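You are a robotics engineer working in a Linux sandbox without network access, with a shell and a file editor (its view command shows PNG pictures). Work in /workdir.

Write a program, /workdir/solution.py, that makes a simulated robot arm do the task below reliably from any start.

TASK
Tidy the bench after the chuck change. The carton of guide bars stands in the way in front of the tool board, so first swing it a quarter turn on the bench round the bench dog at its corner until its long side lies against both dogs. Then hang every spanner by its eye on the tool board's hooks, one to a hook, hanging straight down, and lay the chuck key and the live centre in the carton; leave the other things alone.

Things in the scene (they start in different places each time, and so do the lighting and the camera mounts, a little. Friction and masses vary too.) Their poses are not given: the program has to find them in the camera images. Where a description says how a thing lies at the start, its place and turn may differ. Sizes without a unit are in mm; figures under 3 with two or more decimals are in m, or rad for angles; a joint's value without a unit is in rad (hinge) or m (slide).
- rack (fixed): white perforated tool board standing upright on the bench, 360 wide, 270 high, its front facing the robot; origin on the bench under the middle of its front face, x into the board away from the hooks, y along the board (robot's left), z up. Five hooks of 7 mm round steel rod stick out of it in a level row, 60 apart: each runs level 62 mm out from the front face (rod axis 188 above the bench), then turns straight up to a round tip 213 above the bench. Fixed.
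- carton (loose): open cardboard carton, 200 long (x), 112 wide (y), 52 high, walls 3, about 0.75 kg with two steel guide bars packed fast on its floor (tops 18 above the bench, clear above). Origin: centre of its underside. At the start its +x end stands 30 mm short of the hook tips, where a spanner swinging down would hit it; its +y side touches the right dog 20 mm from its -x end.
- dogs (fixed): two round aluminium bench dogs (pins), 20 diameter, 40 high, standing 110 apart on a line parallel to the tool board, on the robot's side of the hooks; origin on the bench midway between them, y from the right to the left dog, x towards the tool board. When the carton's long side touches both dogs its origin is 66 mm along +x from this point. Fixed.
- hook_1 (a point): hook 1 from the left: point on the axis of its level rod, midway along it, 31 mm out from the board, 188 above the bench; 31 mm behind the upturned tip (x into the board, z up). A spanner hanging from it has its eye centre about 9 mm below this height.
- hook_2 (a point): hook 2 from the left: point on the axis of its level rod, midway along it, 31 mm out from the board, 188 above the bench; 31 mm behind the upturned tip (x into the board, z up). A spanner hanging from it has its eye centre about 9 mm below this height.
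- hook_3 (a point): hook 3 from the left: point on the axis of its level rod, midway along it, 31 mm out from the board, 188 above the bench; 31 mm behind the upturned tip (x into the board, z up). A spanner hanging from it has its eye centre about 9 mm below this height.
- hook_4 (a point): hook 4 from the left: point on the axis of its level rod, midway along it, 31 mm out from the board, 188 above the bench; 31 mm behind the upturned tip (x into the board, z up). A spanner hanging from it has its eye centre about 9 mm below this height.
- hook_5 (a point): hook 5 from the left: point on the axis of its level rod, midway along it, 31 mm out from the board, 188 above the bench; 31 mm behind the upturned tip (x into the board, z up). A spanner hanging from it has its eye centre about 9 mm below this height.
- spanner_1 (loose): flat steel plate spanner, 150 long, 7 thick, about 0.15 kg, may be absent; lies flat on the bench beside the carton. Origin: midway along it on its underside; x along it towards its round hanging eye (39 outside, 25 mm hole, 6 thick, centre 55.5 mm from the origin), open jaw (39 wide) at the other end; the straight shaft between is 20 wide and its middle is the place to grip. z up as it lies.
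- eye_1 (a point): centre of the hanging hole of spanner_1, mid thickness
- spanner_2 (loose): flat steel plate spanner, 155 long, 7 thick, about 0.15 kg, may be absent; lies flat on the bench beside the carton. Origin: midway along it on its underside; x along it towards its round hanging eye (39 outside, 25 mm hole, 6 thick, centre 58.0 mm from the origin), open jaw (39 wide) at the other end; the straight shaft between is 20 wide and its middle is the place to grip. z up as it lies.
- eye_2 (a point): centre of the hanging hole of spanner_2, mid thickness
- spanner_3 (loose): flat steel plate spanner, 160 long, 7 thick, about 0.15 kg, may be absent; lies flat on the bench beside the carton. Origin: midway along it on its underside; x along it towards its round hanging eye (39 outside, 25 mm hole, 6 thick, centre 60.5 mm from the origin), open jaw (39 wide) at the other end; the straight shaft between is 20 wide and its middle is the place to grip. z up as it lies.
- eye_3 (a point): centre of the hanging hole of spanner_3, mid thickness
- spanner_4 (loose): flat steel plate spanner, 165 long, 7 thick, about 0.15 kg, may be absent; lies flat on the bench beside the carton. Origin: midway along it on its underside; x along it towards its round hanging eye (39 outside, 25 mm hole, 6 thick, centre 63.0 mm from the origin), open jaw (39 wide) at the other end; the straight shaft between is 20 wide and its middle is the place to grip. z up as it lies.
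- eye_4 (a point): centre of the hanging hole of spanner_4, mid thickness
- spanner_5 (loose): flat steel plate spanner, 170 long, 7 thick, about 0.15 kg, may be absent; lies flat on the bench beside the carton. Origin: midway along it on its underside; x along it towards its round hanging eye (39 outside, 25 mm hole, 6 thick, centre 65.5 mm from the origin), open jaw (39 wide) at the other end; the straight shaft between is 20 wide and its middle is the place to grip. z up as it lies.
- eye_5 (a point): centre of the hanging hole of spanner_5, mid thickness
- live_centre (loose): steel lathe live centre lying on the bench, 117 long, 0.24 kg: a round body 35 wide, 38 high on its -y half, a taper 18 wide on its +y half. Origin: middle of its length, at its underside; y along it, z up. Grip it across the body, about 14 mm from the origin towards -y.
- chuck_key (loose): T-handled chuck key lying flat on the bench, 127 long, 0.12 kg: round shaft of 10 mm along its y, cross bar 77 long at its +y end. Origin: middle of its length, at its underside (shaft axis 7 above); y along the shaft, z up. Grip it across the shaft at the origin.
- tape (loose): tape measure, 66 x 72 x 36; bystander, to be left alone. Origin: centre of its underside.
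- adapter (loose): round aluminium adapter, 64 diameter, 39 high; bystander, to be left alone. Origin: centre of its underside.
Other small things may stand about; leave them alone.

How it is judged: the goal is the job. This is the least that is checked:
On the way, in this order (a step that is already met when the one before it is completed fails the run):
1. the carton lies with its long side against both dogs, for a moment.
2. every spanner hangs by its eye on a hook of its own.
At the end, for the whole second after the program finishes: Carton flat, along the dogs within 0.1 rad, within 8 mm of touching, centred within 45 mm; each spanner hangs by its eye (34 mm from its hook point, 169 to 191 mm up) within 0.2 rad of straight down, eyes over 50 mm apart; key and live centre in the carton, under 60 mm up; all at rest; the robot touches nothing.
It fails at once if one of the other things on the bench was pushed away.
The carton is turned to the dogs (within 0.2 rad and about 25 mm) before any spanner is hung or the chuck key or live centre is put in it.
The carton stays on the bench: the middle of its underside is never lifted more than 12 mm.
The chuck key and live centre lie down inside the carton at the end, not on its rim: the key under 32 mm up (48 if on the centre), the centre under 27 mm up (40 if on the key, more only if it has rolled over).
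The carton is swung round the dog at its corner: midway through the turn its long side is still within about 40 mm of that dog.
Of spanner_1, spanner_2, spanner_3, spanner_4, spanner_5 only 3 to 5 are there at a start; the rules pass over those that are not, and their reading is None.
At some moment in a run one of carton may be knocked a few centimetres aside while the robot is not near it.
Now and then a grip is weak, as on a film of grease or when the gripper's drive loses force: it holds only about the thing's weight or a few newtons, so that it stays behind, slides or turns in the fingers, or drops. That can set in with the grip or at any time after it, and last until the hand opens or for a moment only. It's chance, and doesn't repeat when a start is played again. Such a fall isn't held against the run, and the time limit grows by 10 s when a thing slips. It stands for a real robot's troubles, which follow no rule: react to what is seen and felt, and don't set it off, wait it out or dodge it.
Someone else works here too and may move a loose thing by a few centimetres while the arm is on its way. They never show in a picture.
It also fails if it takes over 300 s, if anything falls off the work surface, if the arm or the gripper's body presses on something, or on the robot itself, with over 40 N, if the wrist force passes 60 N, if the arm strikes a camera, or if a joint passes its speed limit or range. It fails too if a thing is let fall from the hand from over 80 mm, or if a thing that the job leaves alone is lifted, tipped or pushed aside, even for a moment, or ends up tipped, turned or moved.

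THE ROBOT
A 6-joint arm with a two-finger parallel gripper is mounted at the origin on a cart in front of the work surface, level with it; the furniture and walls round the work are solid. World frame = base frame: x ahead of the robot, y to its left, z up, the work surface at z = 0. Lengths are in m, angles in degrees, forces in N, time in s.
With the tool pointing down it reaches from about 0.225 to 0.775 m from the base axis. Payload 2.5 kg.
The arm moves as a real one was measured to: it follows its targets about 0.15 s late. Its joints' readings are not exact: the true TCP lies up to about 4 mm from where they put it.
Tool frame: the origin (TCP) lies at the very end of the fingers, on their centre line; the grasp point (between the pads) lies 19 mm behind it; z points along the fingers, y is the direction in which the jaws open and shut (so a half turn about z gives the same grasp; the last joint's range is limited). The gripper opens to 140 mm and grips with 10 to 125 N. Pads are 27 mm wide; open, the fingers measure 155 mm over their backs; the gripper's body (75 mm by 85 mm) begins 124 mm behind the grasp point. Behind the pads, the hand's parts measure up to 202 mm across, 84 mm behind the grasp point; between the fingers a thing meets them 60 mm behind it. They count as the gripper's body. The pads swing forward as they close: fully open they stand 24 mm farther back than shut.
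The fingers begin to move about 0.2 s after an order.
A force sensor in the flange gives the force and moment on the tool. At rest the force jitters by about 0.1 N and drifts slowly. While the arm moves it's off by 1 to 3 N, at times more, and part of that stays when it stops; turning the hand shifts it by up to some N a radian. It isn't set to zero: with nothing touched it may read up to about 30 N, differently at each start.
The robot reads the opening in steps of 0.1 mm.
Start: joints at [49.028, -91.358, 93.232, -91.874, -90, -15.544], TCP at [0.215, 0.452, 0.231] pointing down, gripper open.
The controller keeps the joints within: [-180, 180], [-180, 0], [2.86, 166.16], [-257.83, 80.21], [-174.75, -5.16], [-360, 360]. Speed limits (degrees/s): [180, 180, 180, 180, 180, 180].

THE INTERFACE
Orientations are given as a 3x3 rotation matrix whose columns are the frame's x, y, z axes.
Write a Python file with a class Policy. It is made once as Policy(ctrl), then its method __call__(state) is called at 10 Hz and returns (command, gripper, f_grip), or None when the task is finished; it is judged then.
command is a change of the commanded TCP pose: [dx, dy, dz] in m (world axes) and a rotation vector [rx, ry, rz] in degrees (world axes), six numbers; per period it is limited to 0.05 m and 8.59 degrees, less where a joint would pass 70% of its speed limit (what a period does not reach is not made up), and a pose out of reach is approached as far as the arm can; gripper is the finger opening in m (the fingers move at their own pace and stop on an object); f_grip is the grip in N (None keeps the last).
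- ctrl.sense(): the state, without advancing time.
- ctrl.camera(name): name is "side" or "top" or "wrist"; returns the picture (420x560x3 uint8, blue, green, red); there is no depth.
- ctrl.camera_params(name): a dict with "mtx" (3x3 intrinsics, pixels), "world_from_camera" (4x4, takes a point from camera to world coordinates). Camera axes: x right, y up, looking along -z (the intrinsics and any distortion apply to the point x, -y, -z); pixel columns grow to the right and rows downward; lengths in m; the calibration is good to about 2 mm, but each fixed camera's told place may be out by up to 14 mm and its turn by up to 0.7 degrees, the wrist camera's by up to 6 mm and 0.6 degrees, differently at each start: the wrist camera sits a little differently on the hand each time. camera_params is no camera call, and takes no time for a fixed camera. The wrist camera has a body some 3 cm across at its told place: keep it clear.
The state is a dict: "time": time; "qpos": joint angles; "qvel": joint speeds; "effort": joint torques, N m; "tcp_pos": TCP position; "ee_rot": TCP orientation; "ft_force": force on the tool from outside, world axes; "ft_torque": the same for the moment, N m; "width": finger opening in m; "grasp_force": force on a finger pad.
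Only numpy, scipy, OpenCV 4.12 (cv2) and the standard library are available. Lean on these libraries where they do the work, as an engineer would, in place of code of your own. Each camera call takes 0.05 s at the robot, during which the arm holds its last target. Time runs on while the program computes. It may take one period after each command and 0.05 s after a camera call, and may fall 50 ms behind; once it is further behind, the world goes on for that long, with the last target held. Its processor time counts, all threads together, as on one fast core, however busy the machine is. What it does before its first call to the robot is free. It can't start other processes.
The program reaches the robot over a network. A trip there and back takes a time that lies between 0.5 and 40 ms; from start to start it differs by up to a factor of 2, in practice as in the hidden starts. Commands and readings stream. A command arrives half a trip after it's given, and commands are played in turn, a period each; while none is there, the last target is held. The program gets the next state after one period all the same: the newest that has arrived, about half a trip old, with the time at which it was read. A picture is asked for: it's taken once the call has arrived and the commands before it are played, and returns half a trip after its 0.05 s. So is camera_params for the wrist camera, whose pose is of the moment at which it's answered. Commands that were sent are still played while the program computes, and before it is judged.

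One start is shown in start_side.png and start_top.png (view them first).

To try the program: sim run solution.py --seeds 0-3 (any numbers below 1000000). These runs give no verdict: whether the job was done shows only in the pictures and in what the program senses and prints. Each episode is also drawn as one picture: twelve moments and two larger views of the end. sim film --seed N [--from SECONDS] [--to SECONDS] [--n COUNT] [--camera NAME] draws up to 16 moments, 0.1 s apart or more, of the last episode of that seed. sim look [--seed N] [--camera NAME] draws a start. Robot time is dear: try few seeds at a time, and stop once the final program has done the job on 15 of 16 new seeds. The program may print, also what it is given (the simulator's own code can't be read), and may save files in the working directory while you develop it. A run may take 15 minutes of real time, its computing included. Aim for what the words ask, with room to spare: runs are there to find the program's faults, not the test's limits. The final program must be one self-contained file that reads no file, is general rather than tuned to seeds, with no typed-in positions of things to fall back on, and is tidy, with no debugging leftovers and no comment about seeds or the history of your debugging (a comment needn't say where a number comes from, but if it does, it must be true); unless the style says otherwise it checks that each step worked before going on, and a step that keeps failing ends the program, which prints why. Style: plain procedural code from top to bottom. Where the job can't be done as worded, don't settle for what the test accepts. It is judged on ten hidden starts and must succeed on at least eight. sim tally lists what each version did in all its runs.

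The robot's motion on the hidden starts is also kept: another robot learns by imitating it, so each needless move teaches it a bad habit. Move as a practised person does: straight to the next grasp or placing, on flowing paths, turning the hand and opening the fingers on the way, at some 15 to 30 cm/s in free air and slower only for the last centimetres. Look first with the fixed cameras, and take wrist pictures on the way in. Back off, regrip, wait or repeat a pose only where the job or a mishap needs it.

View /workdir/start_side.png

View /workdir/start_top.png

```bash
cd /workdir; ls -la; sim --help; sim run --help; sim look --help; sim film --help; nproc; python3 -c "import cv2,scipy,numpy;print(cv2.__version__,scipy.__version__,numpy.__version__)"; python3 -c "import matplotlib"
```

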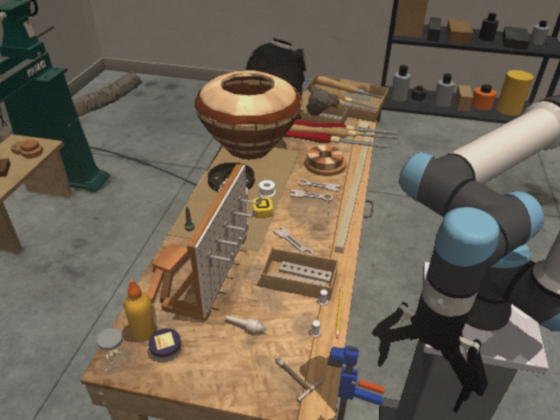

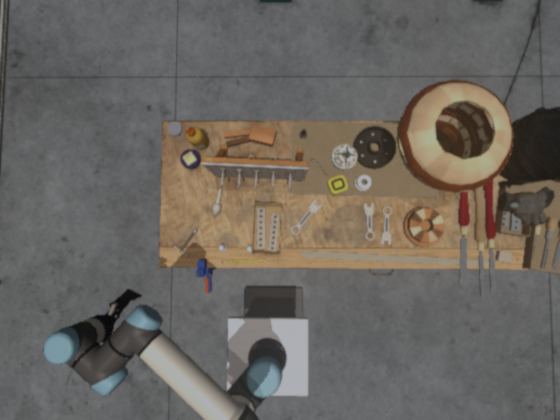

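```text
total 628
drwxr-xr-x  3 agent agent   4096 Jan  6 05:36 .
drwxr-xr-x 23 root  root    4096 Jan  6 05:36 ..
drwxr-xr-x  2 agent agent   4096 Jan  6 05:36 pics
-rw-r--r--  1 agent agent 351676 Jan  1  1970 start_side.png
-rw-r--r--  1 agent agent 277357 Jan  1  1970 start_top.png
usage: sim [-h] {run,look,film,tally} ...

positional arguments:
  {run,look,film,tally}

options:
  -h, --help            show this help message and exit
usage: sim run [-h] [--seeds SEEDS] [--film] program

positional arguments:
  program

options:
  -h, --help     show this help message and exit
  --seeds SEEDS
  --film
usage: sim look [-h] [--seed SEED] [--camera CAMERA]

options:
  -h, --help       show this help message and exit
  --seed SEED
  --camera CAMERA
usage: sim film [-h] [--seed SEED] [--from START] [--to STOP] [--n N]
                [--camera CAMERA]

options:
  -h, --help       show this help message and exit
  --seed SEED
  --from START
  --to STOP
  --n N
  --camera CAMERA
4
4.12.0 1.16.1 2.3.5
Traceback (most recent call last):
  File "<string>", line 1, in <module>
    import matplotlib
ModuleNotFoundError: No module named 'matplotlib'
```

```bash
cd /workdir; mkdir -p data; cat > grab.py <<'E'
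import numpy as np, cv2, pickle, time
class Policy:
    def __init__(s,c): s.c=c
    def __call__(s,st):
        d={'st':st}
        for n in ('top','side','wrist'):
            d[n]=s.c.camera(n); d[n+'_p']=s.c.camera_params(n)
        d['top2']=s.c.camera('top')
        k='%.5f'%d['top_p']['world_from_camera'][0][3]
        pickle.dump(d,open('/workdir/data/s_%s.pkl'%k,'wb'))
        print('KEY',k)
        np.set_printoptions(precision=4,suppress=True)
        print(st)
        for n in ('top','side','wrist'): print(n,d[n+'_p'])
        return None
E
time sim run grab.py --seeds 0-1; ls data pics; sim look --seed 2 --camera top; sim tally
```

```text
seed 0: ran (1.51 s)
  peaks (forces smoothed over 0.04 s; joint_speed as a share of its limit): {'wrist_N': 0.02, 'joint_speed': 0.0}
  printed:
    KEY 0.50592
    {'time': 0.0, 'qpos': array([ 49.0271, -91.3588,  93.2338, -91.8731, -90.0002, -15.5476]), 'qvel': array([ 0.0437, -0.0236, -0.0696, -0.0389, -0.0587, -0.0018]), 'effort': array([  0.018 , -22.7257, -23.6942,  -2.652 ,  -0.0013,   0.0088]), 'tcp_pos': array([0.2147, 0.4516, 0.2312]), 'ee_rot': array([[ 0.4293,  0.9031, -0.    ],
           [ 0.9031, -0.4293, -0.    ],
           [-0.    , -0.    , -1.    ]]), 'ft_force': array([  4.6628,   8.5743, -14.3372]), 'ft_torque': array([ 0.2025, -0.2656, -0.0925]), 'grasp_force': 0.0, 'width': 0.13999999999999999}
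    top {'mtx': array([[364.2412,   0.    , 278.6236],
           [  0.    , 364.2412, 215.0945],
           [  0.    ,   0.    ,   1.    ]]), 'world_from_camera': array([[-0.003 ,  0.9987, -0.0505,  0.5059],
           [-1.    , -0.003 ,  0.001 , -0.0377],
           [ 0.0008,  0.0505,  0.9987,  1.4466],
           [ 0.    ,  0.    ,  0.    ,  1.    ]])}
    side {'mtx': array([[499.7271,   0.    , 284.1084],
           [  0.    , 499.7271, 220.9704],
           [  0.    ,   0.    ,   1.    ]]), 'world_from_camera': array([[-0.9821,  0.1161, -0.1481,  0.3399],
           [-0.1881, -0.6288,  0.7545,  0.9886],
           [-0.0055,  0.7689,  0.6394,  1.0153],
           [ 0.    ,  0.    ,  0.    ,  1.    ]])}
    wrist {'mtx': array([[293.1793,   0.    , 275.7785],
           [  0.    , 293.1793, 202.8398],
           [  0.    ,   0.    ,   1.    ]]), 'world_from_camera': array([[ 0.9036,  0.4199,  0.0854,  0.2417],
           [-0.4285,  0.8853,  0.1805,  0.513 ],
           [ 0.0002, -0.1997,  0.9799,  0.4547],
           [ 0.    ,  0.    ,  0.    ,  1.    ]])}
seed 1: ran (1.51 s)
  peaks (forces smoothed over 0.04 s; joint_speed as a share of its limit): {'wrist_N': 0.02, 'joint_speed': 0.0}
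  printed:
    KEY 0.49580
    {'time': 0.0, 'qpos': array([ 49.0285, -91.3574,  93.2317, -91.8745, -89.9995, -15.5434]), 'qvel': array([-0.0072,  0.0123, -0.0588, -0.0113,  0.083 ,  0.0625]), 'effort': array([  0.0227, -22.7544, -23.6834,  -2.6487,   0.0229,   0.0204]), 'tcp_pos': array([0.2147, 0.4516, 0.2312]), 'ee_rot': array([[ 0.4294,  0.9031, -0.    ],
           [ 0.9031, -0.4294,  0.    ],
           [ 0.    , -0.    , -1.    ]]), 'ft_force': array([ 1.1698, -8.4504, -3.7045]), 'ft_torque': array([-0.085 ,  0.0384, -0.1067]), 'grasp_force': 0.0, 'width': 0.13999999999999999}
    top {'mtx': array([[364.2412,   0.    , 278.6236],
           [  0.    , 364.2412, 215.0945],
           [  0.    ,   0.    ,   1.    ]]), 'world_from_camera': array([[-0.019 ,  0.9995, -0.0266,  0.4958],
           [-0.9998, -0.019 ,  0.0013, -0.0454],
           [ 0.0007,  0.0266,  0.9996,  1.4358],
           [ 0.    ,  0.    ,  0.    ,  1.    ]])}
    side {'mtx': array([[499.7271,   0.    , 284.1084],
           [  0.    , 499.7271, 220.9704],
           [  0.    ,   0.    ,   1.    ]]), 'world_from_camera': array([[-0.9857,  0.1066, -0.1303,  0.3578],
           [-0.1684, -0.6374,  0.7519,  0.9927],
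           [-0.0029,  0.7631,  0.6462,  1.0394],
           [ 0.    ,  0.    ,  0.    ,  1.    ]])}
    wrist {'mtx': array([[293.1793,   0.    , 275.7785],
           [  0.    , 293.1793, 202.8398],
           [  0.    ,   0.    ,   1.    ]]), 'world_from_camera': array([[ 0.9036,  0.4199,  0.0854,  0.2417],
           [-0.4285,  0.8853,  0.1805,  0.513 ],
           [ 0.0002, -0.1997,  0.9799,  0.4547],
           [ 0.    ,  0.    ,  0.    ,  1.    ]])}
2 run
data:
s_0.49580.pkl
s_0.50592.pkl

pics:
picture: /workdir/pics/look_1.png
version 1, grab.py: 2 runs, on seeds 0-1; peak wrist force 0 N, highest fall 0 mm, largest shift of a thing to be left alone 0 mm
The program as it stands hasn't run.

real	0m7.419s
user	0m0.018s
sys	0m0.011s
```

```bash
cd /workdir; rm data/*; sed -i '/print(st)/d;/for n in .*print(n/d' grab.py; sim run grab.py --seeds 0-23 > grab.log; python3 - <<'E'
import re,os
t=open('grab.log').read()
for s,k in re.findall(r'seed (\d+):.*?KEY (\S+)',t,re.S): os.rename(f'data/s_{k}.pkl',f'data/start{s}.pkl')
E
ls data; cat > util.py <<'E'
import numpy as np, cv2, pickle
np.set_printoptions(precision=4,suppress=True,linewidth=160)
def load(s): return pickle.load(open(f'/workdir/data/start{s}.pkl','rb'))
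def proj(p,P):
    T=p['world_from_camera'];K=p['mtx']
    c=(np.asarray(P)-T[:3,3])@T[:3,:3]*[1,-1,-1]
    return c[...,:2]/c[...,2:]*K[0,0]+K[:2,2]
def ortho(img,p,x0,x1,y0,y1,r,z=0):
    X,Y=np.meshgrid(np.arange(x1,x0,-r),np.arange(y1,y0,-r),indexing='ij')
    uv=proj(p,np.stack([X,Y,0*X+z],-1)).astype(np.float32)
    return cv2.remap(img,uv[...,0],uv[...,1],cv2.INTER_CUBIC)
def tile(ims,n):
    ims=list(ims)
    while len(ims)%n: ims.append(ims[0]*0)
    return np.vstack([np.hstack(ims[i:i+n]) for i in range(0,len(ims),n)])
E
python3 - <<'E'
from util import *
for c in ('top','side'):
  cv2.imwrite(f'pics/o_{c}.png',tile([ortho(load(s)[c],load(s)[c+'_p'],.3,.9,-.65,.5,.002) for s in range(12)],3))
E
```

View /workdir/pics/o_top.png

View /workdir/pics/o_side.png

```text
start0.pkl
start1.pkl
start10.pkl
start11.pkl
start12.pkl
start13.pkl
start14.pkl
start15.pkl
start16.pkl
start17.pkl
start18.pkl
start19.pkl
start2.pkl
start20.pkl
start21.pkl
start22.pkl
start23.pkl
start3.pkl
start4.pkl
start5.pkl
start6.pkl
start7.pkl
start8.pkl
start9.pkl
```

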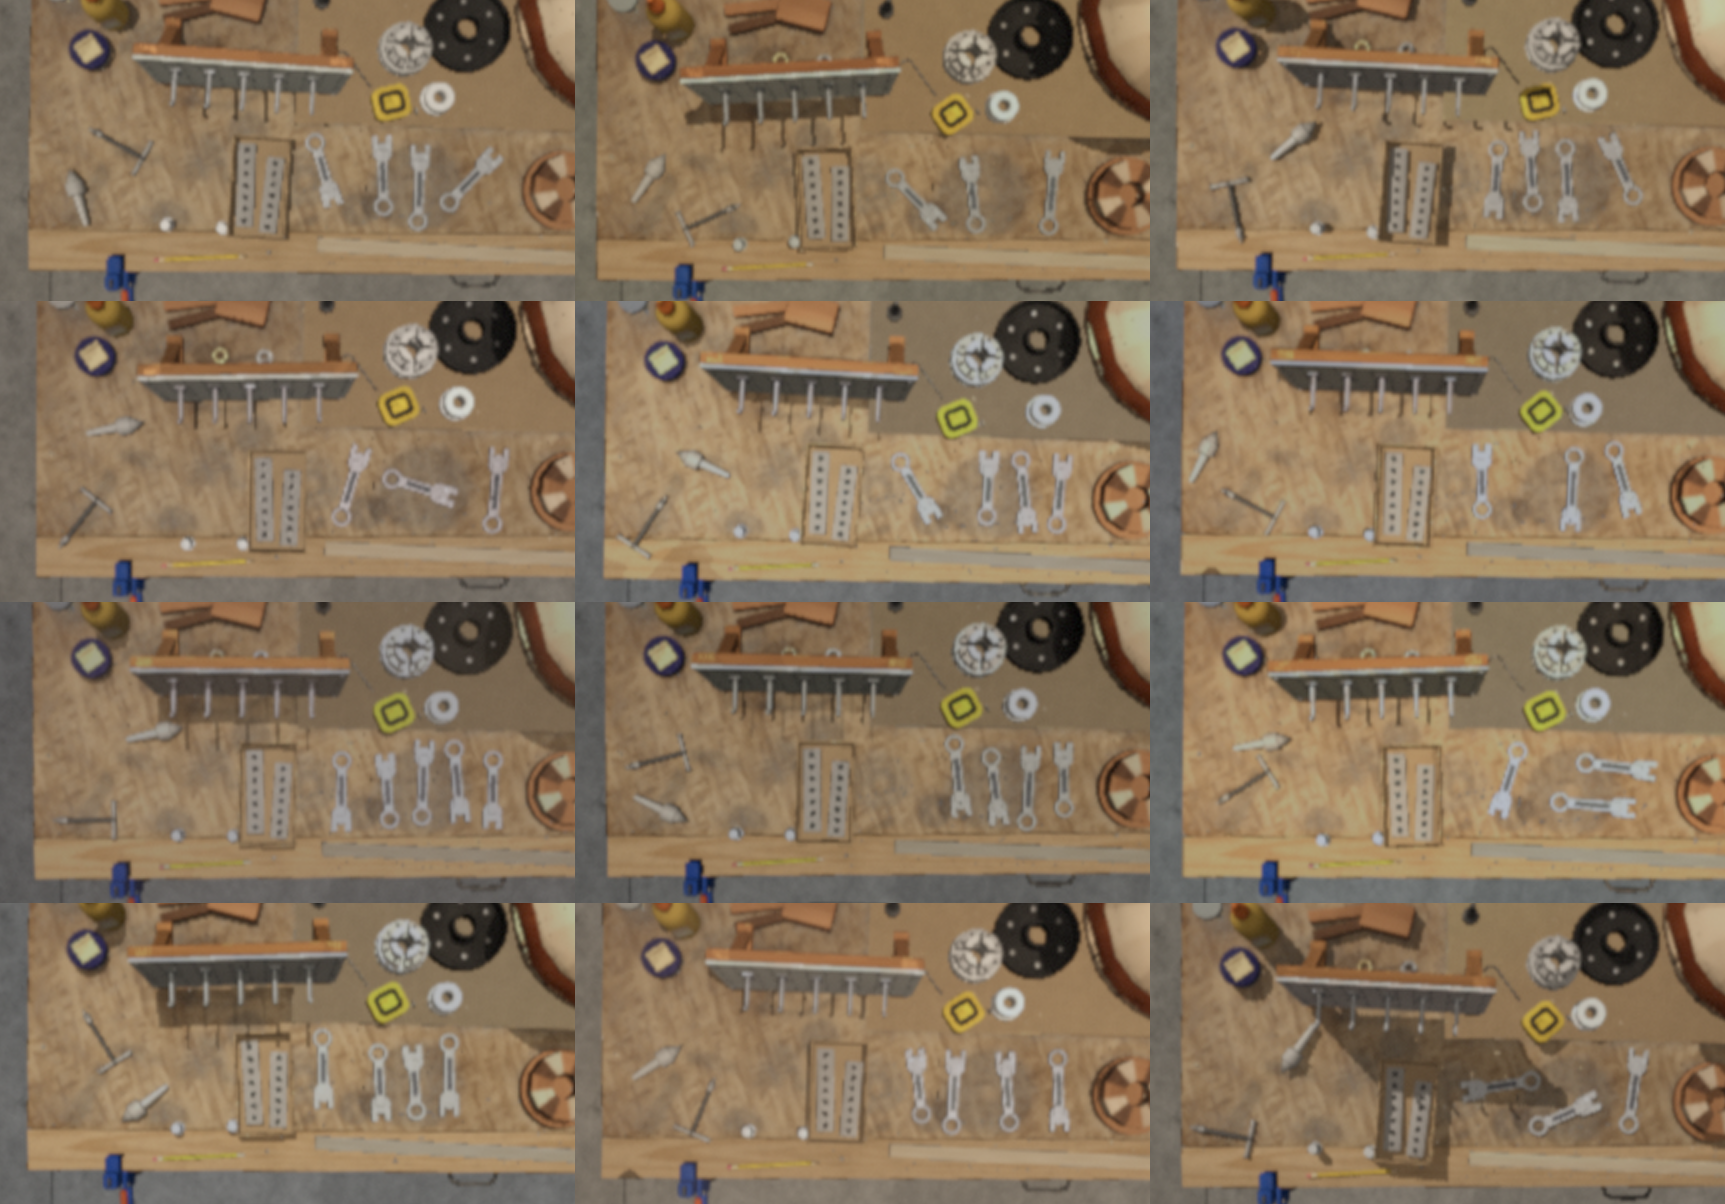

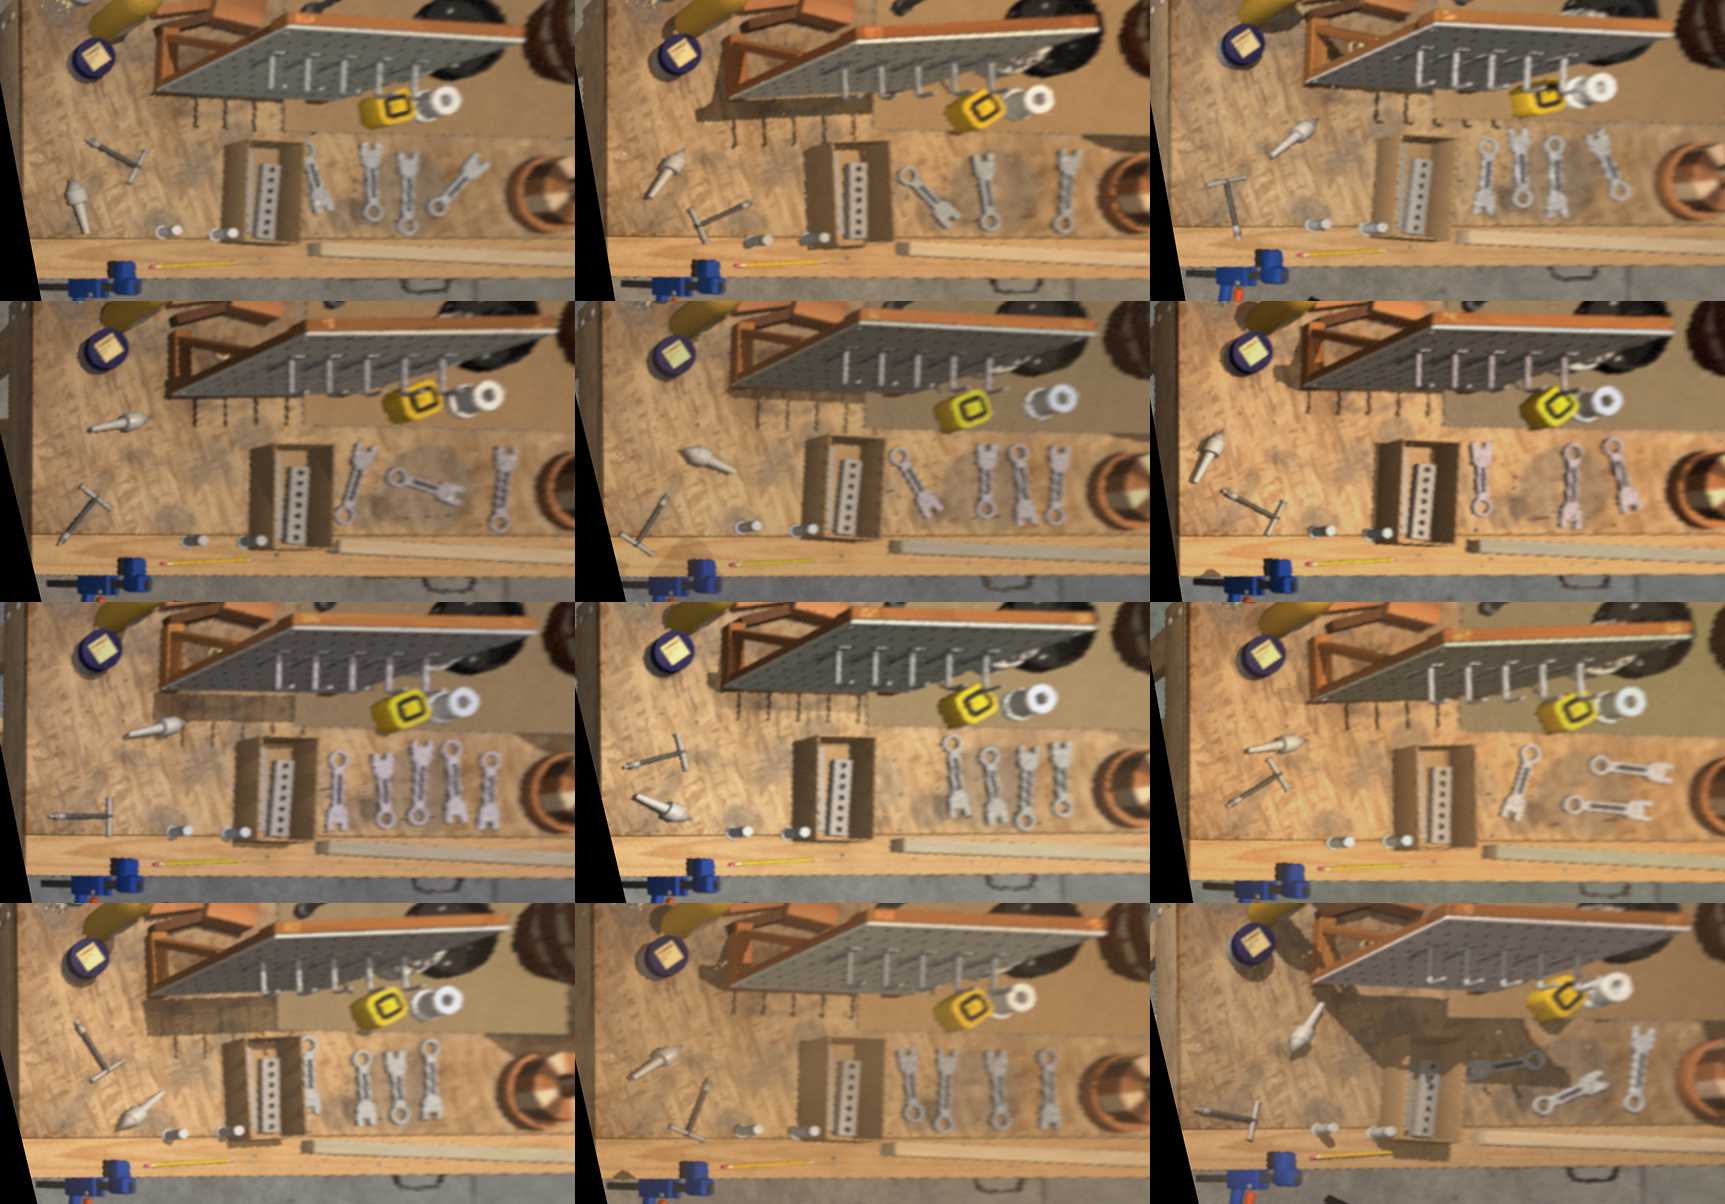

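```bash
cd /workdir; python3 - <<'E'
from util import *
c='top'
cv2.imwrite(f'pics/o_{c}.png',tile([ortho(load(s)[c],load(s)[c+'_p'],.3,.9,-.65,.5,.002) for s in range(12,24)],3))
d=load(0)
cv2.imwrite('pics/a.png',tile([cv2.resize(d[c],None,fx=1.6,fy=1.6,interpolation=cv2.INTER_CUBIC) for c in ('wrist','side')],2))
st=d['st'];T=np.eye(4);T[:3,:3]=st['ee_rot'];T[:3,3]=st['tcp_pos']
print(np.linalg.inv(T)@d['wrist_p']['world_from_camera'])
print((d['top'].astype(float)-d['top2']).std())
E
```

View /workdir/pics/o_top.png

View /workdir/pics/a.png

```text
[[ 0.001   0.9799  0.1997  0.0671]
 [ 1.     -0.0009 -0.0004 -0.002 ]
 [-0.0002  0.1997 -0.9799 -0.2235]
 [ 0.      0.      0.      1.    ]]
1.0208650048777703
```

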